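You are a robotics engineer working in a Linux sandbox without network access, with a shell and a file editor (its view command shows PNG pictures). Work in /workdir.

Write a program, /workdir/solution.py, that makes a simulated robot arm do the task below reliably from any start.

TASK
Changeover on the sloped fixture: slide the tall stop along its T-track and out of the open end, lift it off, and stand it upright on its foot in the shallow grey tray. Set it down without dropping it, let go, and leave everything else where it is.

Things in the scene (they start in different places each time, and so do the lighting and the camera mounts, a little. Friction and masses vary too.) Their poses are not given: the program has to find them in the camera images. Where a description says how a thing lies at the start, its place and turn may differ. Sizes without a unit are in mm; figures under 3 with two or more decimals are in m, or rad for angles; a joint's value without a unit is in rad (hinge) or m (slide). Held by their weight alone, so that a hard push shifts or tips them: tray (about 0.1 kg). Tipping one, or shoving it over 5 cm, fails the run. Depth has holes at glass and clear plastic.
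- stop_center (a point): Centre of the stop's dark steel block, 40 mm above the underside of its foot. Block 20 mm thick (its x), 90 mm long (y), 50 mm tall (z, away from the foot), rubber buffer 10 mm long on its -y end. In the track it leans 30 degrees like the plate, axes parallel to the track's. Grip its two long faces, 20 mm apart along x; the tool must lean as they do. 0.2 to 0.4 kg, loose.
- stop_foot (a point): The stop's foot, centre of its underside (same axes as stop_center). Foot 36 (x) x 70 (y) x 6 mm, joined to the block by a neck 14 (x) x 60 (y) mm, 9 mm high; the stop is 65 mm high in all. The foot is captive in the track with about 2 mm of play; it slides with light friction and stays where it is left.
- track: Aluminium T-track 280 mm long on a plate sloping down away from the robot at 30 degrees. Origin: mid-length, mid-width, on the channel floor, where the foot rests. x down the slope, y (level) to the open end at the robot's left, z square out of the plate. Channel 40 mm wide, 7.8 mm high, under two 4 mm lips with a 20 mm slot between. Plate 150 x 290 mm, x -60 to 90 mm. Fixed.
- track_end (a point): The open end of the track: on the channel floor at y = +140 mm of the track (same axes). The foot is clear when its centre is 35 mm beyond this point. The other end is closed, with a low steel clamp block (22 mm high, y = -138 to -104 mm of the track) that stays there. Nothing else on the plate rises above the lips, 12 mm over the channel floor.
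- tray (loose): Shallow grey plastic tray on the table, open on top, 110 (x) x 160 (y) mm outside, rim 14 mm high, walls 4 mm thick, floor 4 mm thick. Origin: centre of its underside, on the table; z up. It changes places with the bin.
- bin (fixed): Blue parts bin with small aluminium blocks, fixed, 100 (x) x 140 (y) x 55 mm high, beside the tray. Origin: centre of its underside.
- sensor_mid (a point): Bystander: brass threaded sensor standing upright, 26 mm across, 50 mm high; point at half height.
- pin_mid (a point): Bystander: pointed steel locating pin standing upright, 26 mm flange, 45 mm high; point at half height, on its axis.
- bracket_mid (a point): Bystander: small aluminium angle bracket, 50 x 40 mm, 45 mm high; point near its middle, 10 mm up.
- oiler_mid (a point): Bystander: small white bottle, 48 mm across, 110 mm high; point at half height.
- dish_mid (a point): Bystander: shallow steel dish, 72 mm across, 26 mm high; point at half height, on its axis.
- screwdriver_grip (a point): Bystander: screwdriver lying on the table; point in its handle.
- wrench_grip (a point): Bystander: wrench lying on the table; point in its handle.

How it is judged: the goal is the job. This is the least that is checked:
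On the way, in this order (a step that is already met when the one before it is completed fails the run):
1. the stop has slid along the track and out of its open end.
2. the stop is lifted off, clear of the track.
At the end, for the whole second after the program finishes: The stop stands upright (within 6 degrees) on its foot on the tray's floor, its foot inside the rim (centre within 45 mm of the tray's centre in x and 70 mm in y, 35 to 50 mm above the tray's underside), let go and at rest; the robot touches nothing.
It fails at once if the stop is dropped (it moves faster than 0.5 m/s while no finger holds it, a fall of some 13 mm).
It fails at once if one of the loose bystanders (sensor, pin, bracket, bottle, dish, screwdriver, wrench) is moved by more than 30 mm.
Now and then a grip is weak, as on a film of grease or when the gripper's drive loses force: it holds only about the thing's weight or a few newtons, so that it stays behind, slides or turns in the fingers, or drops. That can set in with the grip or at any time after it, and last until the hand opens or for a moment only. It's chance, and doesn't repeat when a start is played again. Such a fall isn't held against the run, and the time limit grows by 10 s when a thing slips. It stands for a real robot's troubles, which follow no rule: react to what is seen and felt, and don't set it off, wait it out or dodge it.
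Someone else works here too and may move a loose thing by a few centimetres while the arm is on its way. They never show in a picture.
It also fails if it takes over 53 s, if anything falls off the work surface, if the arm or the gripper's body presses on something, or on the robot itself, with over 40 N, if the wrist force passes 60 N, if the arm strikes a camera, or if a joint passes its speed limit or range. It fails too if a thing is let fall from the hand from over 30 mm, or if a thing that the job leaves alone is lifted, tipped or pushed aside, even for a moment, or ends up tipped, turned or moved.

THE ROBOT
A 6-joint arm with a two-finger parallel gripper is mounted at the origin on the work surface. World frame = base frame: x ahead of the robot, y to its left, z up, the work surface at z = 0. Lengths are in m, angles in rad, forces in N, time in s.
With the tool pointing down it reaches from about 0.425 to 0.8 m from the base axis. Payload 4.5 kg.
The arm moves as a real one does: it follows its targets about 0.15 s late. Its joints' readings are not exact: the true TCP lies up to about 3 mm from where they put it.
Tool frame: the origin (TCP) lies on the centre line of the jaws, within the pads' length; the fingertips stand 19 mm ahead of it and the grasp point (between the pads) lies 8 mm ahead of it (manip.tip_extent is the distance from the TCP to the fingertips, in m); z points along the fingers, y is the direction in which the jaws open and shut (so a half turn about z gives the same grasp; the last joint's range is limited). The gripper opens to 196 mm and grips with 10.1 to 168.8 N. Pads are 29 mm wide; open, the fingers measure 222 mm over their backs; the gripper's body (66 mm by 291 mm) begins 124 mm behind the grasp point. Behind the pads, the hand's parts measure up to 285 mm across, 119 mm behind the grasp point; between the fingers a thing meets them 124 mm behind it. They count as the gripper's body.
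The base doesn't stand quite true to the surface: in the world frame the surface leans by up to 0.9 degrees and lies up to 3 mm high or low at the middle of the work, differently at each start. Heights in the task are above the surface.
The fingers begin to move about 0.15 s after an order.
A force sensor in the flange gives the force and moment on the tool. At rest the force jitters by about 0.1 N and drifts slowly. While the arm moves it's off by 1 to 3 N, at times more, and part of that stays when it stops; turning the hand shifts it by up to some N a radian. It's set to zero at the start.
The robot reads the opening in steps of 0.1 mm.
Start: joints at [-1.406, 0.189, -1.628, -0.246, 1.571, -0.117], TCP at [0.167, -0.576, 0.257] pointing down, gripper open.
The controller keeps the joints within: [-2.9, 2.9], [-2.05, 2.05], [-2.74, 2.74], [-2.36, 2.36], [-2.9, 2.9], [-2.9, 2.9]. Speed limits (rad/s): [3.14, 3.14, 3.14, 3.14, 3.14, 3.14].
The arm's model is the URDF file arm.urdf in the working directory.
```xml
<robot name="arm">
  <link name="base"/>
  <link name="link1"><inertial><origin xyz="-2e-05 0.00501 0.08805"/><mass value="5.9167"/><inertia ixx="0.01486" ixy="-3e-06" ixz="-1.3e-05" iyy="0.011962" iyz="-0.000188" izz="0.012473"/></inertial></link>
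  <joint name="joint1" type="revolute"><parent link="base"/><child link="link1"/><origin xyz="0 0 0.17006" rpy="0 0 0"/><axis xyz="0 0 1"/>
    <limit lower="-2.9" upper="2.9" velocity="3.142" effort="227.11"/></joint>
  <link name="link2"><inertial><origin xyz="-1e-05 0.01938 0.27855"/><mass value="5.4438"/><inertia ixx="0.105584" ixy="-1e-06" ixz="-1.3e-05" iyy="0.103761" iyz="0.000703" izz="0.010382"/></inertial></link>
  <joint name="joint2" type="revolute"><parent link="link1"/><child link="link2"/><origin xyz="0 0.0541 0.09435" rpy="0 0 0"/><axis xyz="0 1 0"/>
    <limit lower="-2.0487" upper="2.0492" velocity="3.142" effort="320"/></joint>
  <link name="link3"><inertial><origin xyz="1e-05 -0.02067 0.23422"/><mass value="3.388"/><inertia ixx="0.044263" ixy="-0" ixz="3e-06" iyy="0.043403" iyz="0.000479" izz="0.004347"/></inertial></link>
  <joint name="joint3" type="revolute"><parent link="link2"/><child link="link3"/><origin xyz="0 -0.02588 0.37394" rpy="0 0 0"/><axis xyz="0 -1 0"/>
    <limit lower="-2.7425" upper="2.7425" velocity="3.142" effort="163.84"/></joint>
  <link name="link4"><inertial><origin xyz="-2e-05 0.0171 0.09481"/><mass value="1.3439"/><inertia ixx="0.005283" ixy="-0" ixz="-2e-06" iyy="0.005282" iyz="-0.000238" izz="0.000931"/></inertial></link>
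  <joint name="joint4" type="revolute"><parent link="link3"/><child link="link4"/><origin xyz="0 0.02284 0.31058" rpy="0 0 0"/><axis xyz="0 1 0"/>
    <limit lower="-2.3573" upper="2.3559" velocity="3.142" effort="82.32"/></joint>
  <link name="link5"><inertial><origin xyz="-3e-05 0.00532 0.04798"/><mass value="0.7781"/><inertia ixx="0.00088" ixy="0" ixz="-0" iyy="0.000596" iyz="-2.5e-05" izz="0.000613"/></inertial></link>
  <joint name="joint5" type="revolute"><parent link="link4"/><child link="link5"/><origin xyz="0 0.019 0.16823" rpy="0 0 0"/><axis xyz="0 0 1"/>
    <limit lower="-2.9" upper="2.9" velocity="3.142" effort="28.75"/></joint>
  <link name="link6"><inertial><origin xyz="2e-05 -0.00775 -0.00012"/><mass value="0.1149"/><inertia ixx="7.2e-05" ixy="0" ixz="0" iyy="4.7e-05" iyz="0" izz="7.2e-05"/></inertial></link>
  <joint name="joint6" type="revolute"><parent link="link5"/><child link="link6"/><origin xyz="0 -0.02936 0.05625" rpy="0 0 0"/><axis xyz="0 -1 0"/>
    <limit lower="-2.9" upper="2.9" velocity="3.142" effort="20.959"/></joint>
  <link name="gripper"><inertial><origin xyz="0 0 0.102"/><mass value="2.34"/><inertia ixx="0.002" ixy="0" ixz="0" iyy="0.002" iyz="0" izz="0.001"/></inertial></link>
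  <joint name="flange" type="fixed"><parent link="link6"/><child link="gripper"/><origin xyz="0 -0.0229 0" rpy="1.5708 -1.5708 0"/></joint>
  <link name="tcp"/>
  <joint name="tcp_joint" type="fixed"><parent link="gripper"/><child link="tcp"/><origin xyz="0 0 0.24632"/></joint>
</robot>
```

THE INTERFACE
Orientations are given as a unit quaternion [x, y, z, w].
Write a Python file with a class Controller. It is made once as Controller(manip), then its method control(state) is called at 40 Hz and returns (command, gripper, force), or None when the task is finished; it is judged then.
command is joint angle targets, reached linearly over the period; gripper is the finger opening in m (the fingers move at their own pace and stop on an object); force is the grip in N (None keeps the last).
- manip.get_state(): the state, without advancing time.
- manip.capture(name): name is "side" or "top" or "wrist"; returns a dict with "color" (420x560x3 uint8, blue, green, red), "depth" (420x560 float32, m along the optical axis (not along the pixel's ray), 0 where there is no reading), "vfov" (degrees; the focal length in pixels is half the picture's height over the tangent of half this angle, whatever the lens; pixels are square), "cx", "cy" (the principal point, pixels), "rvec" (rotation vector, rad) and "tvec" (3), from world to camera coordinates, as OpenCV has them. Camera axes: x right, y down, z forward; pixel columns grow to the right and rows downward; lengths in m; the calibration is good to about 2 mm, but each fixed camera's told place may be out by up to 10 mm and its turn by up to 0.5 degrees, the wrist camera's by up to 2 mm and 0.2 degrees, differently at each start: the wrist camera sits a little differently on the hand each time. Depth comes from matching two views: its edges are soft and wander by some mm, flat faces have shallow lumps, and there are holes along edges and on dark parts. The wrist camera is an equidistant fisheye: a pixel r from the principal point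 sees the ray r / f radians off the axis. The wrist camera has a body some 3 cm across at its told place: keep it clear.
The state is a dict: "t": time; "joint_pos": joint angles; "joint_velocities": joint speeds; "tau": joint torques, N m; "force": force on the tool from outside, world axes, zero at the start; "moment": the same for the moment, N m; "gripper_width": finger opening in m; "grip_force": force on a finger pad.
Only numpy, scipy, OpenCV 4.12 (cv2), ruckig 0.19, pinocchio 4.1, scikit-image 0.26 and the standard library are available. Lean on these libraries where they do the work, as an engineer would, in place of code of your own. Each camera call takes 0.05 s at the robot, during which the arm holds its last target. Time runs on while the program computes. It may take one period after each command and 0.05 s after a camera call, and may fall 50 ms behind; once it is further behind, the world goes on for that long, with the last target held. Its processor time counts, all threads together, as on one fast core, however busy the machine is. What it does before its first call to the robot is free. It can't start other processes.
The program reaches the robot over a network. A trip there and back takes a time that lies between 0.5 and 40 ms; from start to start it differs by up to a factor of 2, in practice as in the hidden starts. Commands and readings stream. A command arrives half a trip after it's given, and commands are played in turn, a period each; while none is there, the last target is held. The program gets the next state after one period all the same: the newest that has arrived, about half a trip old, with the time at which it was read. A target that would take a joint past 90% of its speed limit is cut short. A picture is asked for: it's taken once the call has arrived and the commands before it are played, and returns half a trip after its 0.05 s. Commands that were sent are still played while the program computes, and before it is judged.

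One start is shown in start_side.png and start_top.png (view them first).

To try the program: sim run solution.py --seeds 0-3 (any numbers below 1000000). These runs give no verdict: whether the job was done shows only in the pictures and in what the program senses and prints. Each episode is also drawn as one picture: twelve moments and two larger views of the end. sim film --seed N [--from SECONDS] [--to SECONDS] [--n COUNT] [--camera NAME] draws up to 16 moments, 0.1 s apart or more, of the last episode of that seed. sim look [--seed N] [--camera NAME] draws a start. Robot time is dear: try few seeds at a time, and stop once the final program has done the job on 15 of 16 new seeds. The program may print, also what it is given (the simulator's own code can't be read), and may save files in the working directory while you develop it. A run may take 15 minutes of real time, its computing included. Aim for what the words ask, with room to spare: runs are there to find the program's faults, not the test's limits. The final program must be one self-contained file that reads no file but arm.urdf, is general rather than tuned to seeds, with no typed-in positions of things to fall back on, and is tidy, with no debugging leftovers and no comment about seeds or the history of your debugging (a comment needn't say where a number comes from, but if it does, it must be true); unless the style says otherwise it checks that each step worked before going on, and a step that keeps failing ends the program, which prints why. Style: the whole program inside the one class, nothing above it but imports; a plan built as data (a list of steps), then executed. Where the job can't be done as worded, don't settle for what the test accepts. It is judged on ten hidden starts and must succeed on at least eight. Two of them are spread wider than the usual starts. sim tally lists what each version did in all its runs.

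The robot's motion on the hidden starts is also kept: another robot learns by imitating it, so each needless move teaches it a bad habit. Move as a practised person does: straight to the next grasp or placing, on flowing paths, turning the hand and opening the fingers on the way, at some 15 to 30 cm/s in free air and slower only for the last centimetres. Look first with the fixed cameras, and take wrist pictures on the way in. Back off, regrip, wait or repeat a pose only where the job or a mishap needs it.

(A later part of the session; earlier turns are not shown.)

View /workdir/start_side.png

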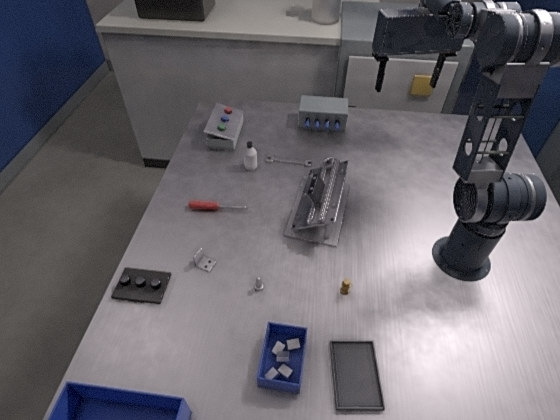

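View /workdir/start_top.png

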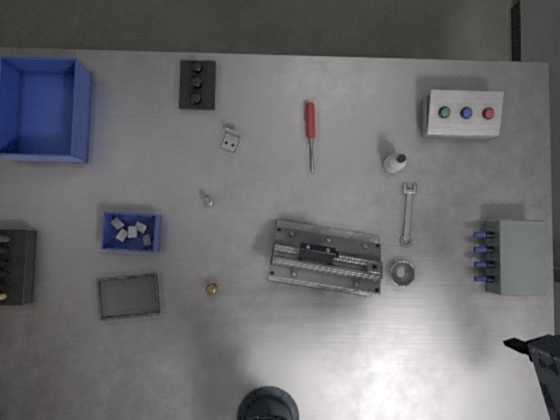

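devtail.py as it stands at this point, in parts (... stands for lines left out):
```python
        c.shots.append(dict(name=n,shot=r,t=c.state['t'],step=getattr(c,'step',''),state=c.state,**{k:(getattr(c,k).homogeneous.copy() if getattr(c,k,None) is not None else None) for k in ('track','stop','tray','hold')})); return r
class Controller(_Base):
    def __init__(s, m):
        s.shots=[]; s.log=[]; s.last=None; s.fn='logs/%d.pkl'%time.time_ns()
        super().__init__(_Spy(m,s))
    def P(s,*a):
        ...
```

```bash
cd /workdir; cp solution.py v1.py; cat > solution.py <<'E'
import itertools

import cv2
import numpy as np
import pinocchio as pin
import ruckig
from scipy import ndimage
from scipy.interpolate import BSpline
from scipy.optimize import least_squares
from scipy.spatial import cKDTree


class Controller:
    """Slides the stop out of its sloped T-track and stands it in the tray.

    A plan is a list of steps. Each step is a generator that yields once per control period and
    returns None if it worked, or else the reason why not. After a failed step the program looks
    where the stop is and builds a new plan from there.

    Poses are pinocchio SE3s. The stop's frame has its origin under the middle of its foot, and
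    self.hold is the TCP's pose in that frame. Units are m, rad, N and s.
    """

    DT = 0.025
    TRIES = 3
    UP = np.array([0.0, 0.0, 1.0])

    # The fixture, in the track's frame.
    SLOPE = np.radians(30)
    PLATE_MID, PLATE_WIDTH, PLATE_HALF, PLATE_TOP = 0.015, 0.150, 0.145, -0.004
    RAIL_WIDTH = 0.052
    LAST_REST = 0.125  # up to here the stop can be let go in the track
    CLEAR = 0.175      # from here its foot is free
    OUT = CLEAR + 0.012

    # The stop: block, neck, foot and buffer as boxes (centre, half sizes).
    BOXES = np.array([[(0, 0, 0.040), (0.010, 0.045, 0.025)],
                      [(0, 0, 0.0105), (0.007, 0.030, 0.0045)],
                      [(0, 0, 0.003), (0.018, 0.035, 0.003)],
                      [(0, -0.050, 0.050), (0.007, 0.005, 0.007)]])
    STOP_THICK, STOP_LONG, BLOCK_HALF, STOP_TOP = 0.020, 0.100, 0.045, 0.065
    FACE_GRIP, END_GRIP = np.array([0, 0, 0.039]), np.array([0, -0.005, 0.050])

    TRAY_HALF, TRAY_FLOOR = np.array([0.055, 0.080]), 0.004
    HOVER = 0.006  # the foot's height over the tray's floor where feeling for it begins

    # The hand: grasp point ahead of the TCP, half a pad's width, room left in the open jaws.
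    PAD_AHEAD, PAD_HALF, GAP = 0.008, 0.0145, 0.045
    LIGHT, FIRM = 15.0, 70.0

    # Speeds.
    FREE, CURVE, SLIDE, NEAR, TOUCH = 0.28, 0.15, 0.13, 0.08, 0.018

    def __init__(self, manip):
        self.manip = manip
        self.model = pin.buildModelFromUrdf("arm.urdf")
        self.data = self.model.createData()
        self.tcp_id = self.model.getFrameId("tcp")
        signs = np.array(list(itertools.product((-1, 1), repeat=3)))
        self.corners = (self.BOXES[:, :1] + signs * self.BOXES[:, 1:]).reshape(-1, 3)

        self.state = self.q = self.pose = self.opening = None
        self.grip_force, self.speed, self.shift = self.LIGHT, 0.0, np.zeros(6)
        self.rays, self.mount, self.tool_in_picture = {}, None, None
        self.scene, self.track, self.track_weight = {}, None, 0.0
        self.stop = self.tray = self.obstacles = None
        self.hold, self.span, self.turn = None, self.STOP_THICK, 0.0
        self.regripped, self.unloaded = False, np.zeros(3)
        self.script = self._execute()

    def control(self, state):
        self.state = state
        try:
            next(self.script)
        except StopIteration:
            return None
        return self.q, self.opening, self.grip_force

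    # ---------------------------------------------------------------- the plan

    def _plan(self, where):
        """The steps, as (name, action), that finish the job from where the stop is."""
        take = [("reach", self._reach), ("grip", self._grip)]
        slide = [("slide out", self._slide_out)]
        place = [("carry", self._carry), ("set down", self._set_down), ("let go", self._let_go)]
        return {
            "not yet seen": [("survey", self._survey)] + take + slide + place,
            "in the track": take + slide + place,
            "held at the track's end": slide + place,
            "in the hand": place,
            "lying loose": [("pick up", self._pick_up)] + place,
            "standing in the tray": [],
        }[where]

    def _execute(self):
        self.q = np.array(self.state["joint_pos"])
        self.pose, self.opening = self._fk(self.q), self.state["gripper_width"]
        steps, failures = self._plan("not yet seen"), []
        while steps:
            name, action = steps.pop(0)
            trouble = yield from action()
            if trouble is None:
                continue
            print(f"Step '{name}' failed: {trouble}.")
            failures.append(name)
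            if failures.count(name) >= self.TRIES:
                print(f"Giving up: '{name}' failed {self.TRIES} times.")
                return
            where = yield from self._take_stock()
            if where is None:
                print("Giving up: the stop cannot be found.")
                return
            print(f"The stop is {where}.")
            steps = self._plan(where)
        print("Done: the stop stands in the tray.")

    # ---------------------------------------------------------------- the steps

    def _survey(self):
        """Finds the fixture, the stop and the tray with the fixed cameras."""
        self._cloud("wrist")
        self.scene = {name: self._levelled(self._cloud(name)) for name in ("side", "top")}
        yield
        self.track = self._find_fixture(self.scene["top"])
        if self.track is None:
            return "no fixture in the top picture"
        x, y, z = self._local(self.scene["top"], self.track).T
        tall = y[(abs(x) < 0.03) & (abs(y) < 0.16) & (z > 0.035)]
        if len(tall) < 50:
            return "no stop in the track"
        self.stop = self.track * self._at(y=np.percentile(tall, [3, 97]).mean())
        for points in self.scene.values():
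            self.tray = self._find_tray(points, np.array([0.55, 0.2]), 0.4, np.linspace(-0.6, 0.6, 13))
            if self.tray is not None:
                return None
        return "no tray in the fixed cameras' pictures"

    def _reach(self):
        """Swings in over the stop, correcting the aim from wrist pictures on the way."""
        self.hold, self.span, self.regripped = self._track_grip(), self.STOP_THICK, False
        self.turn = self._placing_turn()
        self.opening, self.grip_force = self.span + self.GAP, self.LIGHT
        aim = self.stop * self.hold
        above = self.stop.rotation[:, 2]
        away = self.pose.translation - aim.translation
        if (abs(away @ self.stop.rotation)[::2] < 0.012).all():
            path = [aim]  # the fingers already straddle the track
        else:
            away -= above * (away @ above)
            away *= 0.14 / max(np.linalg.norm(away), 0.56)
            path = [self._within_reach(self._moved(aim, 0.125 * above + away)),
                    self._within_reach(self._moved(aim, 0.10 * above)), aim]
        looks, seen = [0.105, 0.06], False
        for left in self._travel(path, [(0.13, self.FREE), (0.04, self.CURVE), (0, self.NEAR)]):
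            yield
            if self._bumped():
                return "the hand met something"
            if looks and left < looks[0]:
                looks.pop(0)
                points = self._cloud("wrist")
                self._refine_track(points)
                seen |= self._refine_stop_in_track(points)
                self._retarget(aim, self.stop * self.hold)
                if not looks and not (seen and self.track_weight):
                    return "the wrist camera does not show the stop in the track"
        return None

    def _grip(self):
        """Closes on the captive stop and notes how it sits in the fingers."""
        if not (yield from self._close()):
            return "the fingers did not close on the stop"
        points = self._cloud("wrist")
        self._refine_track(points)
        if not self._refine_hold(points):
            return "the stop is not seen in the fingers"
        return None

    def _slide_out(self):
        """Draws the stop along the track, yielding to the channel, until its foot is clear."""
        _, along, above = self.track.rotation.T
        run = self.OUT - self._local(self._held().translation, self.track)[1]
        path = [self._moved(self.pose, 0.0008 * above + share * run * along) for share in (0.05, 1)]
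        gripped, checked, weak = self.hold, False, 0.0
        for left in self._travel(path, [(0, self.SLIDE)], flow_on=True):
            self._comply()
            yield
            if not self._holding():
                return "the stop slipped out of the fingers"
            if self._bumped(30):
                return "the stop jams in the track"
            if checked:
                continue
            weak = weak + self.DT if self.state["grip_force"] < 0.7 * self.LIGHT else 0.0
            if weak > 0.15:
                return "the grip has lost its force"
            if left < self.OUT - self.LAST_REST + 0.005:
                checked = True
                if not self._refine_hold(self._cloud("wrist")):
                    return "the stop stayed behind"
                if np.linalg.norm(self.hold.translation - gripped.translation) > 0.005:
                    return "the stop slides in the fingers"
        return None

    def _carry(self):
        """Lifts the stop off and rights it on the way to just above the tray's floor."""
        aim = self._placing(self.HOVER)
        limits = [(0.11, self.FREE), (0.03, self.CURVE), (0.003, self.NEAR), (0, self.TOUCH)]
        looks = [0.12, 0.05]
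        for left in self._travel(self._carry_path(self.pose, aim), limits, flow_on=True):
            yield
            if not self._holding():
                return "the stop slipped out of the fingers"
            if self._bumped():
                return "the stop met something"
            if looks and left < looks[0]:
                looks.pop(0)
                points = self._cloud("wrist")
                self._refine_hold(points)
                self._refine_tray(points)
                self._retarget(aim, self._placing(self.HOVER))
        return None

    def _set_down(self):
        """Lowers the stop until the floor is felt, and checks that it stands there."""
        lightest, felt = self._force()[2], False
        for _ in self._travel([self._placing(-0.005)], [(0, self.TOUCH)]):
            yield
            lightest = min(lightest, self._force()[2])
            low = self._local(self._held(self._tool()).translation, self.tray)[2] < self.TRAY_FLOOR + 0.003
            if self._force()[2] - lightest > (4.5 if low else 8):
                felt = True
                break
        self._halt()
        yield
        if not self._holding():
            return "the stop slipped out of the fingers"
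        seen = self._refine_hold(self._cloud("wrist"))
        self.stop = self._held(self._tool())
        if not (self._stands_in_tray(self.stop) and (seen or felt)):
            return "the stop does not rest squarely on the tray's floor"
        return None

    def _let_go(self):
        """Opens, draws the hand back and checks that the stop stays standing."""
        if not (yield from self._open()):
            return "the fingers did not open"
        for _ in self._travel([self._drawn_back(self.pose, 0.075)], [(0, 0.2)]):
            yield
        yield from self._wait(0.1)
        x, y, z = self._local(self._cloud("wrist"), self.stop).T
        top = z[(abs(x) < 0.006) & (abs(y) < 0.035) & (z > -0.02) & (z < 0.08)]
        if len(top) < 30 or np.mean(abs(top - self.STOP_TOP) < 0.005) < 0.5:
            return "the stop is not standing where it was left"
        return None

    def _pick_up(self):
        """Takes a fallen stop with a grip from which it can be stood upright."""
        if not self._choose_regrip():
            return "no grip on the fallen stop is both in reach and clear of other things"
        self.opening, self.grip_force = self.span + 0.03, self.LIGHT
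        path = self._pick_path(self.stop * self.hold)
        for _ in self._travel(path, [(0.05, 0.2), (0.01, self.NEAR), (0, 0.03)]):
            yield
            if self._bumped():
                return "the hand met something"
        if not (yield from self._close()):
            return "the fingers did not close on the stop"
        self._refine_hold(self._cloud("wrist"))
        return None

    # ---------------------------------------------------------------- after a mishap

    def _take_stock(self):
        """Stops and finds out where the stop is. Returns a key of _plan, or None."""
        if self.tray is None:
            return "not yet seen"
        self._halt()
        yield from self._wait(0.3)
        if self._holding():
            self._refine_hold(self._cloud("wrist"))
            self.stop = self._held(self._tool())
            if not self._in_track(self.stop.translation):
                return "in the hand"
            y = self._local(self.stop.translation, self.track)[1]
            if y > self.LAST_REST:
                for _ in self._travel([self.track * self._at(y=y) * self.hold], [(0, self.NEAR)]):
                    yield
                return "held at the track's end"
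        yield from self._open()
        if self._refine_stop_in_track(self._cloud("wrist")):
            return "in the track"

        rise = max(0.22 - self.pose.translation[2], 0.02)
        for _ in self._travel([self._within_reach(self._moved(self.pose, rise * self.UP))], [(0, 0.2)]):
            yield
        yield from self._wait(0.2)
        spot = self._search()
        if spot is None:
            return None
        if self._in_track(spot - 0.05 * self.track.rotation[:, 2], 0.025):
            self.stop = self.track * self._at(y=self._local(spot, self.track)[1])
            return "in the track"

        down = self._stood_up(self.pose, 1.0).rotation
        view = pin.SE3(down, np.r_[spot[:2], max(spot[2] + 0.12, 0.17)] - 0.04 * down[:, 0])
        for _ in self._travel([view], [(0, self.FREE)]):
            yield
        yield from self._wait(0.2)
        if not self._locate_loose_stop(self._cloud("wrist"), spot):
            return None
        if self._stands_in_tray(self.stop):
            return "standing in the tray"
        return "lying loose"

    def _search(self):
        """Where the fixed cameras show most that was not there at the start, or None."""
        fresh = []
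        for name, before in self.scene.items():
            points = self._levelled(self._cloud(name))
            if name == "side":
                self._refine_tray(points)
            points = points[(points[:, 2] > 0.013) & (points[:, 2] < 0.165)]
            points = points[~self._on_fixture(points, 0.03) & (np.hypot(*points[:, :2].T) > 0.25)]
            before = before[(before[:, 2] > 0.004) & ~self._on_fixture(before, 0.1)]
            fresh.append(points[cKDTree(before).query(points, distance_upper_bound=0.01)[0] > 0.01])
        fresh = np.vstack(fresh)
        if len(fresh) < 40:
            return None
        tree = cKDTree(fresh)
        densest = fresh[tree.query_ball_point(fresh, 0.025, return_length=True).argmax()]
        near = fresh[tree.query_ball_point(densest, 0.06)]
        return np.median(near, axis=0) if len(near) >= 40 else None

    def _locate_loose_stop(self, points, spot):
        """Fits the stop, resting on any of its sides, to the heap of wrist points at spot."""
        points = points[(abs(points[:, :2] - spot[:2]) < 0.25).all(axis=1) & (points[:, 2] < 0.135)]
        if np.linalg.norm(self.tray.translation - spot) < 0.12:
            self._refine_tray(points)
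        plane, _ = self._fit_level(points, -0.02, 0.02, (0.005, 0.003, 0.002))
        height = points[:, 2] - points[:, :2] @ plane[:2] - plane[2]
        points, height = points[height > 0.009], height[height > 0.009]
        outside = (abs(self._local(points, self.tray)[:, :2]) - self.TRAY_HALF).max(axis=1)
        rim = (abs(outside + 0.002) < 0.007) & (height < 0.016)
        heap = points[~rim & ~self._on_fixture(points, 0.02) & (np.hypot(*(points - spot)[:, :2].T) < 0.085)]
        if len(heap) < 200:
            return False
        cells = ((heap[:, :2] - spot[:2] + 0.09) / 0.003).astype(int).T
        counts = np.zeros((61, 61))
        np.add.at(counts, tuple(cells), 1)
        labels = ndimage.label(counts > 1)[0][tuple(cells)]
        heap = heap[labels == np.bincount(labels, weights=labels > 0).argmax()]
        heap = heap[::1 + len(heap) // 500]

        middle, top = heap[:, :2].mean(axis=0), np.percentile(heap[:, 2], 90)
        long_way = np.r_[np.linalg.eigh(np.cov(heap[:, :2].T))[1][:, 1], 0]
        world = np.c_[long_way, np.cross(self.UP, long_way), self.UP]
        outline, table = cKDTree(heap[:, :2]), middle @ plane[:2] + plane[2]
        fits = []
        for (up, lengthwise), a, b in itertools.product(((0, 1), (1, 2), (2, 1)), (1, -1), (1, -1)):
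            up, lengthwise = a * np.eye(3)[up], b * np.eye(3)[lengthwise]
            turn = world @ np.array([lengthwise, np.cross(up, lengthwise), up])
            centre = np.r_[middle, top - abs(up) @ self.BOXES[0, 1]]
            pose = self._fit_stop(heap, pin.SE3(turn, centre - turn @ self.BOXES[0, 0]))
            corners = self.corners @ pose.rotation.T + pose.translation
            misfit = np.minimum(abs(self._stop_distance(heap, pose)), 0.005).mean()
            unseen = np.minimum(outline.query(corners[:, :2])[0], 0.01).mean()
            sunk = max(0.0, table - 0.002 - corners[:, 2].min())
            fits.append((misfit + 0.1 * (unseen + sunk), pose))
        cost, self.stop = min(fits, key=lambda fit: fit[0])

        known = self.scene["top"]
        known = known[(known[:, 2] > 0.02) & (known[:, 2] < 0.2) & (np.hypot(*(known - spot)[:, :2].T) > 0.1)]
        known = known[~self._on_fixture(known, 0.1) | self._on_fixture(known, 0.025)]
        self.obstacles = cKDTree(np.vstack([known, points[self._stop_distance(points, self.stop) > 0.012]]))
        return cost < 0.0025

    def _choose_regrip(self):
        """Picks the least slanted grip, by the faces or by the ends, that the arm can take and
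        bring upright to the tray. Sets hold, span and turn."""
        ground = (self.corners @ self.stop.rotation[2]).min() + self.stop.translation[2]
        tips = np.array([[x, 0, self.manip.tip_extent] for x in (-self.PAD_HALF, self.PAD_HALF)])
        ways = ((np.eye(3)[0], self.FACE_GRIP, self.STOP_THICK), (np.eye(3)[1], self.END_GRIP, self.STOP_LONG))
        grips = []
        for (jaws, point, span), sign, slant in itertools.product(ways, (1, -1), np.linspace(-1.3, 1.3, 21)):
            ahead = pin.exp3(slant * jaws) @ -self.UP
            turn = np.c_[np.cross(sign * jaws, ahead), sign * jaws, ahead]
            tool = self.stop * pin.SE3(turn, point - self.PAD_AHEAD * ahead)
            lean = np.arccos(np.clip(-tool.rotation[2, 2], -1, 1))
            if lean > 1.05 or abs(tool.rotation[2, 1]) > 0.4:
                continue
            lowest = (tips @ tool.rotation[2]).min() + tool.translation[2]
            tool = self._moved(tool, max(0.0, ground + 0.003 - lowest) * self.UP)
            twist = np.linalg.norm(pin.log3(self.pose.rotation.T @ tool.rotation))
            grips.append((max(lean, abs(slant)) + 0.1 * twist + 3 * span, span, tool))

        self.regripped = True
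        for _, self.span, tool in sorted(grips, key=lambda grip: grip[0]):
            self.hold = self.stop.actInv(tool)
            q = self._rehearse(self.q, self._pick_path(tool))
            if q is None:
                continue
            lies = pin.log3(self.tray.rotation.T @ self.stop.rotation)[2]
            for self.turn in sorted(np.arange(-6, 6) * np.pi / 6, key=lambda turn: -np.cos(turn - lies)):
                aim = self._placing(0.0)
                if self._ease(aim) < 0 or self._ease(self._drawn_back(aim, 0.075)) < -0.2:
                    continue
                if self._rehearse(q, self._carry_path(tool, aim)) is not None:
                    return True
        return False

    def _rehearse(self, q, corners):
        """Walks a path in thought. Returns the joints at its end, or None if the arm cannot follow
        it or comes too near the table, its own base or any other thing."""
        finger = self.span / 2 + 0.021
        balls = np.array([(x, y, z, 0.0075) for x in (-0.008, 0.008) for y in (-finger, finger)
                          for z in np.arange(0.012, -0.11, -0.015)]
                         + [(0, y, -0.15, 0.05) for y in np.linspace(-0.115, 0.115, 7)]
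                         + [(*self.mount.translation, 0.035)])
        pose_at, length = self._spline(self._fk(q), corners)
        for done in np.linspace(0, length, 2 + int(length / 0.015)):
            pose, before = pose_at(done), q
            q, miss = self._ik(pose, q, 8)
            if miss > 0.001 or abs(q - before).max() > 0.25 or abs(q[3]) > 2.0 or not -2.6 < q[2] < -0.3:
                return None
            self._fk(q)
            wrist = np.array([self.data.oMi[joint].translation for joint in (4, 5, 6)])
            centres = np.vstack([balls[:, :3] @ pose.rotation.T + pose.translation, wrist])
            radii = np.r_[balls[:, 3], [0.085] * 3]
            bulky = radii > 0.01
            near_base = (np.hypot(*centres[:, :2].T) < radii + 0.11) & (centres[:, 2] < 0.4)
            if (self.obstacles.query(centres, distance_upper_bound=0.09)[0] < radii).any() \
                    or (centres[bulky, 2] < radii[bulky] + 0.01).any() or near_base.any():
                return None
        return q

    # ---------------------------------------------------------------- poses and paths

    def _track_grip(self):
        """A grip on the long faces: square to the stop if the arm can follow the whole track so,
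        else pitched about the jaws' axis as little as will do."""
        square = np.array([[0.0, -1, 0], [-1, 0, 0], [0, 0, -1]])
        ends = (self.stop, self.track * self._at(y=self.OUT + 0.015))
        options = []
        for pitch in np.linspace(0, -0.7, 8):
            turn = square @ pin.exp3(np.array([0, pitch, 0]))
            hold = pin.SE3(turn, self.FACE_GRIP - self.PAD_AHEAD * turn[:, 2])
            options.append((min(self._ease(end * hold) for end in ends), hold))
            if options[-1][0] >= 0:
                break
        return max(options, key=lambda option: option[0])[1]

    def _placing_turn(self):
        """The stop's turn in the tray: lengthwise, unless the arm needs it otherwise."""
        for turn in (0.0, 0.25, -0.25, 0.5, -0.5, 0.75, -0.75):
            if self._ease(self.tray * self._at(yaw=turn) * self.hold) >= 0:
                return turn
        return 0.0

    def _placing(self, height):
        """The tool pose that holds the stop upright, this far above the middle of the tray's floor."""
        return self.tray * self._at(z=self.TRAY_FLOOR + height, yaw=self.turn) * self.hold

    def _pick_path(self, aim):
        return [self._moved(self._drawn_back(aim, 0.06), 0.08 * self.UP), self._drawn_back(aim, 0.05), aim]

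    def _carry_path(self, start, aim):
        """An arch from start down onto aim; it sets off along the track if the stop is sliding out."""
        offset = aim.actInv(start)
        if np.linalg.norm(offset.translation) < 0.06 and np.linalg.norm(pin.log3(offset.rotation)) < 0.8:
            return [self._moved(start, 0.02 * self.UP), self._moved(aim, 0.03 * self.UP), aim]
        lead = 0.025 * (self.track.rotation[:, 1] if self.speed > 0 else 2 * self.UP)
        lifted = start.translation + lead + 0.10 * self.UP
        lifted[2] = min(lifted[2], 0.25)
        turning = pin.SE3(pin.SE3.Interpolate(start, aim, 0.3).rotation, lifted)
        return [self._moved(start, lead), self._within_reach(turning),
                self._moved(aim, 0.16 * self.UP), self._moved(aim, 0.06 * self.UP), aim]

    def _within_reach(self, pose):
        """The pose, with the tool stood up as far as the arm needs to get there."""
        eased = (self._stood_up(pose, share) for share in np.linspace(0, 1, 11))
        return next((option for option in eased if self._ease(option) >= 0), pose)

    def _ease(self, pose):
        """How far the elbow is from being too straight or too folded at this pose."""
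        q = self.q.copy()
        q[0] += np.arctan2(*pose.translation[1::-1]) - np.arctan2(*self.pose.translation[1::-1])
        q, miss = self._ik(pose, q, 25)
        return min(-0.5 - q[2], q[2] + 2.55) - 20 * miss

    def _held(self, tool=None):
        """The stop's pose with the tool here; by default, where the tool was last sent."""
        return (self.pose if tool is None else tool) * self.hold.inverse()

    def _in_track(self, foot, slack=0.012):
        x, y, z = self._local(foot, self.track)
        return abs(x) < slack and abs(z) < slack and abs(y) < self.CLEAR + 0.003

    def _stands_in_tray(self, stop):
        inside = self.tray.actInv(stop)
        foot = self.corners[self.corners[:, 2] < 1e-6] @ inside.rotation.T + inside.translation
        return (abs(foot[:, :2]) < self.TRAY_HALF).all() and inside.rotation[2, 2] > np.cos(0.08) \
            and abs(foot[:, 2].min() - self.TRAY_FLOOR) < 0.004

    def _on_fixture(self, points, height):
        """Which points lie over the plate, or under it, up to this height in the track's frame."""
        x, y, z = self._local(points, self.track).T
        return (abs(x - self.PLATE_MID) < self.PLATE_WIDTH / 2 + 0.015) \
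            & (abs(y) < self.PLATE_HALF + 0.01) & (z < height)

    # ---------------------------------------------------------------- moving and feeling

    def _fk(self, q):
        pin.framesForwardKinematics(self.model, self.data, np.asarray(q))
        return self.data.oMf[self.tcp_id].copy()

    def _ik(self, pose, q, rounds):
        """Damped Newton steps that keep the elbow up. Returns the joints and what is missed."""
        for _ in range(rounds):
            error = pin.log6(self._fk(q).actInv(pose)).vector
            if np.linalg.norm(error) < 1e-5:
                break
            jacobian = pin.computeFrameJacobian(self.model, self.data, q, self.tcp_id)
            step = jacobian.T @ np.linalg.solve(jacobian @ jacobian.T + 1e-5 * np.eye(6), error)
            q = q + step / max(1.0, abs(step).max() / 0.4)
            q = np.clip(q, self.model.lowerPositionLimit + 0.05, self.model.upperPositionLimit - 0.05)
            q[2] = min(q[2], -0.15)
        return q, np.linalg.norm(error)

    def _command(self, pose):
        step = self._ik(pose, self.q, 4)[0] - self.q
        self.q = self.q + step / max(1.0, abs(step).max() / (2.0 * self.DT))
        self.pose = pose

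    def _halt(self):
        """Stops. Under load the target goes back to where the arm is, so that it ceases to press."""
        self.speed = 0.0
        if np.linalg.norm(self._tool().translation - self.pose.translation) < 0.008 or self._bumped():
            self._command(self._tool())

    def _spline(self, origin, corners):
        """A path from origin that rounds the corners and ends at the last of them. Returns the pose
        as a function of the distance gone, in which turning counts too, and the whole length."""
        nodes = [np.r_[pose.translation, pin.log3(pose.rotation @ origin.rotation.T)]
                 for pose in [origin] + corners]
        degree = min(2, len(nodes) - 1)
        knots = np.r_[[0] * degree, np.linspace(0, 1, len(nodes) - degree + 1), [1] * degree]
        spline, grid = BSpline(knots, nodes, degree), np.linspace(0, 1, 400)
        strides = np.diff(spline(grid), axis=0) * [1, 1, 1, 0.18, 0.18, 0.18]
        arc = np.r_[0, np.cumsum(np.linalg.norm(strides, axis=1))]

        def pose_at(done):
            node = spline(np.interp(done, arc, grid))
            return pin.SE3(pin.exp3(node[3:]) @ origin.rotation, node[:3])

        return pose_at, arc[-1]

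    def _travel(self, corners, limits, flow_on=False, at_least=0.0):
        """Moves along the spline, yielding the distance left each period.

        limits are pairs (distance left, speed down to there). self.shift, a displacement and a
        rotation vector, may be changed on the way and is blended in. With flow_on the move ends
        at speed, for the next one to take over. at_least is its shortest duration.
        """
        pose_at, length = self._spline(self.pose, corners)
        timing, goal, now = ruckig.Ruckig(7, self.DT), ruckig.InputParameter(7), ruckig.OutputParameter(7)
        goal.synchronization = ruckig.Synchronization.No
        goal.current_velocity = [self.speed] + [0.0] * 6
        goal.max_acceleration = [0.7] + [0.6] * 3 + [3.0] * 3
        goal.max_jerk = [6.0] + [8.0] * 3 + [30.0] * 3
        begins = [np.inf] + [end for end, _ in limits]
        self.shift, left = np.zeros(6), length
        while True:
            allowed = min(np.sqrt(speed ** 2 + 0.8 * max(0.0, left - begin))
                          for begin, (_, speed) in zip(begins, limits))
            goal.max_velocity = [allowed] + [0.12] * 3 + [0.6] * 3
            goal.target_position = [length + (1.0 if flow_on else 0.0), *self.shift]
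            result = timing.update(goal, now)
            now.pass_to_input(goal)
            done, shift = now.new_position[0], np.array(now.new_position[1:])
            left = length - done
            if flow_on and left < 0:
                return
            pose = pose_at(done)
            self._command(pin.SE3(pin.exp3(shift[3:]) @ pose.rotation, pose.translation + shift[:3]))
            self.speed = now.new_velocity[0]
            yield left
            at_least -= self.DT
            if result == ruckig.Result.Finished and at_least <= 0:
                self.speed = 0.0
                return

    def _retarget(self, old, new):
        self.shift = np.r_[new.translation - old.translation, pin.log3(new.rotation @ old.rotation.T)]

    def _comply(self):
        """Gives way across the track to forces beyond the stop's weight and the sensor's drift."""
        force = (self._force() - self.unloaded + 2.0 * self.UP) @ self.track.rotation
        excess = (force - np.clip(force, -3, 3)) * [1, 0, 1]
        self.shift[:3] += self.track.rotation @ np.clip(0.0004 * excess, -0.006, 0.006) * self.DT

    def _close(self):
        """Closes lightly, so that the hand can settle on the stop, then firmly. True if it holds."""
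        self.opening, self.grip_force = 0.0, self.LIGHT
        yield from self._wait(0.2)
        self.unloaded = self._force()
        for _ in self._travel([self.pose], [(0, self.NEAR)], at_least=0.8):
            if not self.regripped:
                self._comply()
            yield
            if self.state["grip_force"] > 0.5 * self.LIGHT and self._holding():
                self.grip_force = self.FIRM
                yield
                return True
        return False

    def _open(self):
        """Opens the fingers until they are well off the stop. True if they got there."""
        self.opening = self.span + (0.03 if self.regripped else self.GAP)
        for _ in range(round(1.5 / self.DT)):
            yield
            if self.state["gripper_width"] > self.span + 0.015:
                return True
        return False

    def _wait(self, seconds):
        for _ in range(round(seconds / self.DT)):
            yield

    def _tool(self):
        return self._fk(self.state["joint_pos"])

    def _force(self):
        return np.array(self.state["force"])

    def _bumped(self, limit=22):
        return np.linalg.norm(self._force()) > limit

    def _holding(self):
        return self.opening == 0 and 0.8 * self.span < self.state["gripper_width"] < self.span + 0.004

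    # ---------------------------------------------------------------- seeing

    def _cloud(self, name):
        """Takes a picture and returns its depth readings as world points. The first wrist picture
        must be taken at rest: it tells where the camera sits on the hand."""
        shot = self.manip.capture(name)
        depth = shot["depth"]
        if name not in self.rays:
            focal = depth.shape[0] / 2 / np.tan(np.radians(shot["vfov"]) / 2)
            rows, cols = np.indices(depth.shape)
            x, y = (cols - shot["cx"]) / focal, (rows - shot["cy"]) / focal
            angle = np.hypot(x, y) + 1e-9
            spread = np.tan(angle) / angle if name == "wrist" else 1.0
            self.rays[name] = np.dstack([x * spread, y * spread, np.ones_like(x)]).reshape(-1, 3)
        camera = pin.SE3(pin.exp3(np.ravel(shot["rvec"]).astype(float)), np.ravel(shot["tvec"]).astype(float))
        camera = camera.inverse()
        if name == "wrist":
            if self.mount is None:
                self.mount = self._tool().actInv(camera)
            self.tool_in_picture = camera * self.mount.inverse()
        useful = np.flatnonzero((depth > 0.15) & (depth < 1.8))
        points = self.rays[name].take(useful, axis=0) * depth.take(useful)[:, None]
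        return points @ camera.rotation.T + camera.translation

    def _fit_level(self, points, low, high, tolerances):
        """The fullest near-level plane between two heights, as (dz/dx, dz/dy, z0), and its points."""
        counts, edges = np.histogram(points[:, 2], np.arange(low, high, 0.001))
        plane = np.array([0, 0, edges[ndimage.uniform_filter1d(counts, 5).argmax()]])
        terms = np.c_[points[:, :2], np.ones(len(points))]
        for tolerance in tolerances:
            on = abs(terms @ plane - points[:, 2]) < tolerance
            plane = np.linalg.lstsq(terms[on], points[on, 2], rcond=None)[0]
        return plane, points[on]

    def _levelled(self, points):
        """The points in the arm's reach, with z as the height above the table that they show."""
        points = points[(points[:, 0] > 0.15) & (points[:, 0] < 0.95) & (abs(points[:, 1]) < 0.65)]
        plane, _ = self._fit_level(points[::7], -0.03, 0.03, (0.012, 0.006, 0.004, 0.003))
        points[:, 2] -= points[:, :2] @ plane[:2] + plane[2]
        return points

    def _height_map(self, points, corner, size, cell):
        """Mean heights on a square grid (x down the rows), NaN where nothing was seen."""
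        row, col = np.floor((points[:, :2] - corner) / cell).astype(int).T
        inside = (row >= 0) & (row < size) & (col >= 0) & (col < size)
        flat = (row * size + col)[inside]
        total, count = (cv2.GaussianBlur(np.bincount(flat, weights, size * size).reshape(size, size)
                                         .astype(np.float32), (3, 3), 0.6)
                        for weights in (points[inside, 2], None))
        return np.where(count > 0.05, total / np.maximum(count, 0.05), np.nan).astype(np.float32)

    def _find_fixture(self, points):
        """A first track pose, from the raised patch that has the sloped plate's outline, or None."""
        corner, cell = np.array([0.0, -0.6]), 0.004
        raised = points[(points[:, 2] > 0.025) & (points[:, 2] < 0.2)]
        mask = np.isfinite(self._height_map(raised, corner, 300, cell)).astype(np.uint8)
        mask = cv2.morphologyEx(mask, cv2.MORPH_CLOSE, np.ones((3, 3)))
        mask = cv2.morphologyEx(mask, cv2.MORPH_OPEN, cv2.getStructuringElement(cv2.MORPH_ELLIPSE, (19, 19)))
        labels, count = ndimage.label(mask)
        outline = [self.PLATE_WIDTH * np.cos(self.SLOPE), 2 * self.PLATE_HALF]
        best, least = None, 0.07
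        for label in range(1, count + 1):
            patch = (np.argwhere(labels == label) + 0.5) * cell + corner
            variances, axes = np.linalg.eigh(np.cov(patch.T))
            misfit = np.linalg.norm(np.sqrt(12 * abs(variances)) - outline)
            if misfit < least:
                best, least = (patch.mean(axis=0), axes[:, 1] * np.sign(axes[1, 1])), misfit
        if best is None:
            return None
        centre, along = best
        yaw = np.arctan2(-along[0], along[1])
        x, y, z = self._local(raised, self._at(*centre, yaw=yaw)).T
        level = (z + x * np.tan(self.SLOPE))[(abs(x) < 0.055) & (abs(y) < 0.12)]
        plate = pin.SE3(pin.rpy.rpyToMatrix(0, self.SLOPE, yaw), np.r_[centre, np.percentile(level, 20)])
        return plate * self._at(x=-self.PLATE_MID, z=-self.PLATE_TOP)

    def _refine_track(self, points):
        """Fits the plate's face and the edges of plate and rail, and averages with earlier fits."""
        local = self._local(points, self.track)
        x, y, z = local.T
        near = (abs(x - self.PLATE_MID) < 0.105) & (abs(y) < 0.175) & (abs(z) < 0.035)
        if near.sum() < 2000:
            return
        plane, face = self._fit_level(local[near][::2], -0.035, 0.03, (0.005, 0.003, 0.0015, 0.0012))
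        if len(face) < 500:
            return
        across = np.percentile(face[:, 0], [1, 99]).mean() - self.PLATE_MID
        closed_end = np.percentile(face[:, 1], 0.5) + self.PLATE_HALF
        fit = self.track * self._on_plane(plane, across, 0.0) * self._at(z=-self.PLATE_TOP)

        x, y, z = self._local(points[near], fit).T
        band = np.clip((y + 0.2) / 0.004, 0, 99).astype(int)
        middles = []
        for mid, width, low, high in ((0.0, self.RAIL_WIDTH, 0.004, 0.015),
                                      (self.PLATE_MID, self.PLATE_WIDTH - 0.003, -0.007, -0.001)):
            part = (abs(x - mid) < width / 2 + 0.009) & (z > low) & (z < high)
            first, last = np.full(100, 1.0), np.full(100, -1.0)
            np.minimum.at(first, band[part], x[part])
            np.maximum.at(last, band[part], x[part])
            middles += [((i + 0.5) * 0.004 - 0.2, (first[i] + last[i]) / 2 - mid)
                        for i in np.flatnonzero(abs(last - first - width) < 0.005)]
        if len(middles) < 20:
            return
        y, x = np.transpose(middles)
        slant, offset = np.polyfit(y, x, 1)
        end_in_view = self._local(self.tool_in_picture.translation, fit)[1] < 0.03 and abs(closed_end) < 0.03
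        fit = fit * self._at(offset, closed_end if end_in_view else 0.0, yaw=-slant)
        weight = len(y) * np.var(y)
        self.track_weight += weight
        self.track = pin.SE3.Interpolate(self.track, fit, weight / self.track_weight)

    def _measure_stop(self, points, expected, swing):
        """The stop's pose from its top face and that face's end on the buffer's side, or None.
        It is sought in the expected pose's y-z plane, turned by up to swing."""
        x, y, z = self._local(points, expected).T
        near = (abs(x) < 0.005) & (abs(y) < 0.16) & (abs(z - 0.06) < 0.032)
        side, best = np.c_[y[near], z[near]], np.zeros(near.sum(), bool)
        for angle in sorted(np.linspace(-swing, swing, 1 + 2 * int(swing / 0.04)), key=abs):
            level = side @ [-np.sin(angle), np.cos(angle)]
            counts, edges = np.histogram(level, 220, (-0.05, 0.17))
            on = abs(level - edges[np.convolve(counts, [1, 1, 1], "same").argmax()] - 0.0005) < 0.0015
            if on.sum() > best.sum():
                best = on
        face = side[best]
        if len(face) < 60:
            return None
        angle = np.arctan(np.polyfit(*face.T, 1)[0]) if swing else 0.0
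        turn = pin.exp3(np.array([angle, 0, 0]))
        y, z = (face @ turn[1:, 1:]).T
        foot = [0, np.percentile(y, 2) + self.BLOCK_HALF - 0.001, np.median(z) - self.STOP_TOP]
        return expected * pin.SE3(turn, turn @ foot)

    def _refine_stop_in_track(self, points):
        """Updates the stop's place along the track. False if it is not seen there."""
        seen = self._measure_stop(points, self.track * self._at(x=0.003), swing=0.0)
        found = seen is not None and self._in_track(seen.translation, 0.005)
        y = self._local((seen if found else self.stop).translation, self.track)[1]
        self.stop = self.track * self._at(y=y)
        return found

    def _refine_hold(self, points):
        """Updates how the stop sits in the fingers. False if it is not seen there."""
        tool = self.tool_in_picture
        expected = self._held(tool)
        if self.regripped:
            points = points[abs(self._local(points, tool)[:, 1]) < 0.4 * self.span]
            points = points[abs(self._stop_distance(points, expected)) < 0.005]
            seen = self._fit_stop(points[::1 + len(points) // 300], expected, 0.3) if len(points) > 100 else None
        else:
            seen = self._measure_stop(points, expected, swing=0.75)
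        if seen is not None:
            self.hold = seen.actInv(tool)
        return seen is not None

    def _stop_distance(self, points, pose):
        """The points' signed distances from the surface of the stop at this pose."""
        beyond = abs(self._local(points, pose)[:, None] - self.BOXES[:, 0]) - self.BOXES[:, 1]
        return (np.linalg.norm(np.maximum(beyond, 0), axis=2) + np.minimum(beyond.max(axis=2), 0)).min(axis=1)

    def _fit_stop(self, points, guess, trust=0.02):
        """The pose near guess that puts the stop's surface on the points."""
        def residuals(twist):
            distances = self._stop_distance(points, guess * pin.exp6(twist))
            return np.r_[distances, trust * twist * [1, 1, 1, 0.04, 0.04, 0.04]]

        fit = least_squares(residuals, np.zeros(6), loss="soft_l1", f_scale=0.001,
                            x_scale=[0.01] * 3 + [0.2] * 3, max_nfev=25, ftol=1e-3)
        return guess * pin.exp6(fit.x)

    def _find_tray(self, points, centre, radius, yaws):
        """Matches the tray's floor, rim and surroundings to levelled points near centre, or None."""
        cell, half = 0.003, 36
        size = 2 * (int(radius / cell) + half) + 1
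        corner = centre - cell * size / 2
        height = self._height_map(points, corner, size, cell)
        table = np.where(height > 0.02, 0, 1 - abs(height) / 0.002)
        floor = 1.2 - abs(height - 0.0045) / 0.002
        rim = (0.0065 - abs(height - 0.0105)) / 0.002
        votes = np.nan_to_num(np.clip(np.dstack([table, floor, rim]), -1, 1)).astype(np.float32)
        grid = (np.indices((2 * half + 1, 2 * half + 1)).transpose(1, 2, 0) - half) * cell
        best, highest = None, 0.22
        for yaw in yaws:
            outside = (abs(grid @ self._at(yaw=yaw).rotation[:2, :2]) - self.TRAY_HALF).max(axis=2)
            zones = np.dstack([abs(outside - 0.009) < 0.004, outside < -0.009, abs(outside + 0.002) < 0.002])
            template = (zones / zones.sum(axis=(0, 1)) / 3).astype(np.float32)
            _, score, _, (col, row) = cv2.minMaxLoc(cv2.matchTemplate(votes, template, cv2.TM_CCORR))
            if score > highest:
                best, highest = self._at(*(corner + (np.array([row, col]) + half + 0.5) * cell), yaw=yaw), score
        return best

    def _refine_tray(self, points):
        """Finds the tray again near where it was, with the height and lean of the table there."""
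        x, y, z = self._local(points[::2], self.tray).T
        near = (abs(x) < 0.22) & (abs(y) < 0.25) & (abs(z) < 0.03)
        around = near & ((abs(x) > self.TRAY_HALF[0] + 0.02) | (abs(y) > self.TRAY_HALF[1] + 0.02))
        if around.sum() < 1000:
            return
        local = np.c_[x, y, z]
        plane, _ = self._fit_level(local[around][::3], -0.02, 0.02, (0.005, 0.003, 0.002, 0.0015))
        table = self.tray * self._on_plane(plane, 0.0, 0.0)
        found = self._find_tray(self._local(points[::2][near], table), np.zeros(2), 0.07, (0, -0.06, 0.06))
        self.tray = table if found is None else table * found

    # ---------------------------------------------------------------- geometry

    @staticmethod
    def _at(x=0.0, y=0.0, z=0.0, yaw=0.0):
        return pin.SE3(pin.rpy.rpyToMatrix(0.0, 0.0, float(yaw)), np.array([x, y, z], float))

    @staticmethod
    def _on_plane(plane, x, y):
        """The frame that lies in a near-level plane at (x, y)."""
        return pin.SE3(pin.exp3(np.array([plane[1], -plane[0], 0])), np.array([x, y, plane @ [x, y, 1]]))

    @staticmethod
    def _moved(pose, offset):
        return pin.SE3(pose.rotation, pose.translation + offset)

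    def _drawn_back(self, tool, distance):
        return tool * self._at(z=-distance)

    def _stood_up(self, tool, share):
        """The tool turned about its TCP by this share of the way to pointing straight down."""
        upright = pin.Quaternion.FromTwoVectors(tool.rotation[:, 2].copy(), -self.UP).matrix()
        return pin.SE3(pin.exp3(share * pin.log3(upright)) @ tool.rotation, tool.translation)

    @staticmethod
    def _local(points, frame):
        return (points - frame.translation) @ frame.rotation
E
cat > devtail.py <<'E'

import pickle, time, os
_Base = Controller
FAULT=''
class _Spy:
    def __init__(s, m, c): s.m=m; s.c=c; s.tip_extent=m.tip_extent
    def get_state(s): return s.m.get_state()
    def capture(s, n):
        r=s.m.capture(n); c=s.c
        c.shots.append(dict(name=n,shot=r,t=c.state['t'],step=c.step,state=c.state,**{k:(getattr(c,k).homogeneous.copy() if getattr(c,k,None) is not None else None) for k in ('track','stop','tray','hold')})); return r
class Controller(_Base):
    def __init__(s, m):
        s.shots=[]; s.log=[]; s.last=None; s.step=''; s.t0=0; s.fn='logs/%d.pkl'%time.time_ns(); s.fired=None
        super().__init__(_Spy(m,s))
    def _plan(s,w):
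        def wrap(n,a):
            def g():
                s.step=n; s.t0=s.state['t']; return (yield from a())
            return n,g
        return [wrap(n,a) for n,a in super()._plan(w)]
    def _take_stock(s):
        s.step='stock'; return (yield from super()._take_stock())
    def P(s,*a):
        with np.printoptions(precision=1,suppress=True,linewidth=200): print('  %.2f'%s.state['t'],*a)
    def d(s,a,b):
        e=a.actInv(b); return e.translation*1e3, np.degrees(pin.log3(e.rotation))
    def _refine_track(s,p):
        a=s.track; r=super()._refine_track(p); s.P('~track',*s.d(a,s.track)); return r
    def _refine_hold(s,p,*x,**k):
        a=s.hold; r=super()._refine_hold(p,*x,**k); s.P('~hold',r,*s.d(a.inverse(),s.hold.inverse())); return r
    def _refine_tray(s,p,*x):
        a=s.tray; r=super()._refine_tray(p,*x); s.P('~tray',*s.d(a,s.tray)); return r
    def _refine_stop_in_track(s,p):
        a=s.stop; r=super()._refine_stop_in_track(p); s.P('~stop',r,s.d(a,s.stop)[0]); return r
    def _search(s):
        r=super()._search(); s.P('search',None if r is None else r*1e3); return r
    def _locate_loose_stop(s,p,q):
        r=super()._locate_loose_stop(p,q); s.P('loose',r,s.stop.translation*1e3,'up',s.stop.rotation[2]*100,'z',s.stop.rotation[:,2]*100); return r
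    def _choose_regrip(s):
        r=super()._choose_regrip(); s.P('regrip',r,s.span,'turn',round(s.turn,2),'slant',np.degrees(np.arccos(-s.hold.rotation[2,2]))); return r
    def control(s, st):
        t=time.process_time(); r=super().control(st); t=time.process_time()-t
        if s.step!=s.last: s.P('~>',s.step); s.last=s.step
        s.log.append(dict(st,step=s.step,cmd=s.pose.homogeneous.copy(),cpu=t,op=s.opening,gf=s.grip_force))
        if r is None or int(st['t']*40)%400==399 and FAULT:
            pickle.dump(dict(log=s.log,shots=s.shots,track=s.track.homogeneous),open(s.fn,'wb'))
        if r is None: s.P('end',s.fn,'stop in tray',*s.d(s.tray,s.stop)); return r
        if FAULT:
            step,at,dur,w=FAULT
            if s.fired is None and s.step==step and st['t']-s.t0>at: s.fired=st['t']; s.P('FAULT')
            if s.fired is not None and st['t']-s.fired<dur: r=(r[0],w,r[2])
        return r
E
cat > go.sh <<'E'
cat solution.py devtail.py > dev.py; [ -n "$2" ] && sed -i "s/^FAULT=''/FAULT=$2/" dev.py; sim run dev.py --seeds $1 > o.txt
E
sh go.sh 20-21; cat o.txt; sh go.sh 3 "('slide out',0.4,0.25,0.023)"; cat o.txt;  sh go.sh 3 "('carry',0.25,0.2,0.03)"; cat o.txt
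```

```text
seed 20: ran (12.47 s, 0.1 s of it while the program computed)
  peaks (forces smoothed over 0.04 s; joint_speed as a share of its limit): {'wrist_N': 8.23, 'joint_speed': 0.42}; upsets: ['tray was moved 26 mm at 7.2 s']
  printed:
      0.00 ~> survey
      0.18 ~> reach
      2.63 ~track [ 5.9 10.7  3.4] [ 0.4 -0.8 -2.5]
      2.63 ~stop False [ 3.4 -0.2  3. ]
      3.01 ~track [ 0.   0.8 -0.1] [ 0.1 -0.   0. ]
      3.01 ~stop True [ 0.   9.5 -0.1]
      3.88 ~> grip
      4.31 ~track [-0.3  0.1 -0.1] [ 0.  -0.   0.1]
      4.31 ~hold True [-0.  -0.5 -0.5] [-0.1 -0.  -0. ]
      4.31 ~> slide out
      5.84 ~hold True [-0.   0.1  0.1] [ 0.1 -0.  -0. ]
      6.39 ~> carry
      7.84 ~hold True [-0.  -0.4 -0.1] [ 0.1 -0.  -0. ]
      7.84 ~tray [-30.   21.   -0.4] [-0.1 -0.7 -0. ]
      8.34 ~hold True [-0.   0.3  0.1] [-0.1 -0.  -0. ]
      8.34 ~tray [ 0.   3.  -0.3] [ 0.  0. -0.]
      9.38 ~> set down
      9.90 ~hold True [-0.  -0.3  0. ] [-0.2 -0.  -0. ]
      9.90 ~> let go
    Done: the stop stands in the tray.
      11.12 end logs/1799221337209217491.pkl stop in tray [0.4 0.1 3.7] [-0.2 -0.1 -0. ]
seed 21: ran (12.37 s, 0.09 s of it while the program computed)
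  peaks (forces smoothed over 0.04 s; joint_speed as a share of its limit): {'wrist_N': 6.65, 'joint_speed': 0.63}
  printed:
      0.00 ~> survey
      0.18 ~> reach
      3.65 ~track [ -4.9 -12.9  -1.8] [ 0.4  0.7 -1.6]
      3.65 ~stop True [-3.8 -7.6 -1.5]
      4.03 ~track [-0.2  0.  -0.2] [-0.  -0.   0.1]
      4.03 ~stop True [-0.3 -0.1 -0.2]
      4.91 ~> grip
      5.33 ~track [-0.   0.  -0.2] [-0.   0.  -0.1]
      5.33 ~hold True [-0.  -0.8 -0.8] [ 0.8 -0.  -0. ]
      5.33 ~> slide out
      6.16 ~hold True [-0.   0.   0.1] [ 0.4 -0.  -0. ]
      6.72 ~> carry
      7.74 ~hold True [-0.   0.7  0. ] [-0.3 -0.  -0. ]
      7.74 ~tray [9.  3.  1.4] [-0.2  0.8 -3.4]
      8.29 ~hold True [-0.  -0.5  0.2] [ 0.5 -0.  -0. ]
      8.29 ~tray [ 0.  -0.  -0.3] [0. 0. 0.]
      9.32 ~> set down
      9.80 ~hold True [-0.   0.1  0. ] [ 0.2 -0.  -0. ]
      9.80 ~> let go
    Done: the stop stands in the tray.
      11.03 end logs/1799221337209302037.pkl stop in tray [0.6 0.5 5. ] [ 0.2 -0.1  0. ]
seed 20 drawn, picture: /workdir/pics/film_43_20.png
seed 21 drawn, picture: /workdir/pics/film_43_21.png
2 run
seed 3: ran (14.56 s, 0.14 s of it while the program computed)
  peaks (forces smoothed over 0.04 s; joint_speed as a share of its limit): {'wrist_N': 7.0, 'joint_speed': 0.29}; upsets: ['tray was moved 25 mm at 7.9 s']
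  printed:
      0.00 ~> survey
      0.18 ~> reach
      3.00 ~track [ 8.5  9.1 -3.6] [-0.4 -1.2  0.9]
      3.00 ~stop True [ 8.8  7.7 -3.5]
      3.38 ~track [-0.4 -0.1  0. ] [ 0. -0. -0.]
      3.38 ~stop True [-0.4  0.7  0. ]
      4.26 ~> grip
      4.68 ~track [-0.5 -0.3  0.1] [0.  0.  0.1]
      4.68 ~hold True [-0.  -1.   0.6] [ 0. -0. -0.]
      4.68 ~> slide out
      5.09 FAULT
    Step 'slide out' failed: the grip has lost its force.
      5.42 ~> stock
      5.72 ~hold True [ -0.  -28.7  -0.8] [ 0.1 -0.  -0. ]
      6.04 ~stop True [-0.2 -0.6 -0.5]
    The stop is in the track.
      6.04 ~> reach
      6.12 ~track [-0.4 -0.  -0. ] [0.  0.  0.1]
      6.12 ~stop True [-0.4  0.  -0. ]
      6.20 ~track [-0.2 -0.  -0. ] [0. 0. 0.]
      6.20 ~stop True [-0.2  0.5 -0. ]
      6.83 ~> grip
      7.26 ~track [-0.1  0.1  0. ] [-0.  0.  0.]
      7.26 ~hold True [-0.  -1.5  0.5] [ 0.1 -0.  -0. ]
      7.26 ~> slide out
      8.21 ~hold True [-0.   0.   0.1] [-0.1 -0.  -0. ]
      8.77 ~> carry
      9.97 ~hold True [-0.   0.1 -0.1] [ 0.1 -0.  -0. ]
      9.97 ~tray [-12.   24.   -0.7] [ 0.5 -1.   0. ]
      10.49 ~hold True [ 0.  -0.6 -0. ] [ 0. -0. -0.]
      10.49 ~tray [ 0.  -0.   0.2] [0. 0. 0.]
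      11.50 ~> set down
      11.97 ~hold True [-0.   1.1  0.1] [-0. -0. -0.]
      11.97 ~> let go
    Done: the stop stands in the tray.
      13.20 end logs/1799221361400511321.pkl stop in tray [0.5 1.3 4.7] [ 0.  -0.1  0. ]
seed 3 drawn, picture: /workdir/pics/film_44_3.png
1 run
seed 3: ran (11.1 s, 0.26 s of it while the program computed)
  peaks (forces smoothed over 0.04 s; joint_speed as a share of its limit): {'wrist_N': 7.01, 'joint_speed': 0.46}; upsets: ['tray was moved 25 mm at 5.5 s']
  printed:
      0.00 ~> survey
      0.18 ~> reach
      2.86 ~track [ 8.5  8.8 -3.5] [-0.4 -1.2  1. ]
      2.86 ~stop True [ 8.7  7.9 -3.5]
      3.24 ~track [-0.6 -0.2  0. ] [ 0. -0.  0.]
      3.24 ~stop True [-0.6  1.   0. ]
      4.12 ~> grip
      4.54 ~track [-0.3 -0.1  0.1] [-0.  0. -0.]
      4.54 ~hold True [-0.  -1.   0.5] [ 0.1 -0.  -0. ]
      4.54 ~> slide out
      5.80 ~hold True [-0.   0.1  0.1] [ 0.1 -0.  -0. ]
      6.33 ~> carry
      6.60 FAULT
    Step 'carry' failed: the stop slipped out of the fingers.
      6.80 ~> stock
      7.45 ~stop False [-0.3  0.   0.1]
      8.18 ~tray [-12.   21.   -0.3] [-0.  0. -0.]
      8.18 search [459.6 257.9  52.2]
      9.49 loose False [434.7 287.3  23.5] up [-84.1  34.6  41.7] z [ 57.5 -70.4  41.7]
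    Giving up: the stop cannot be found.
      9.49 end logs/1799221390367648110.pkl stop in tray [-169.3  -20.7   23.6] [ 39.3  53.  -25.2]
seed 3 drawn, picture: /workdir/pics/film_45_3.png
1 run
```

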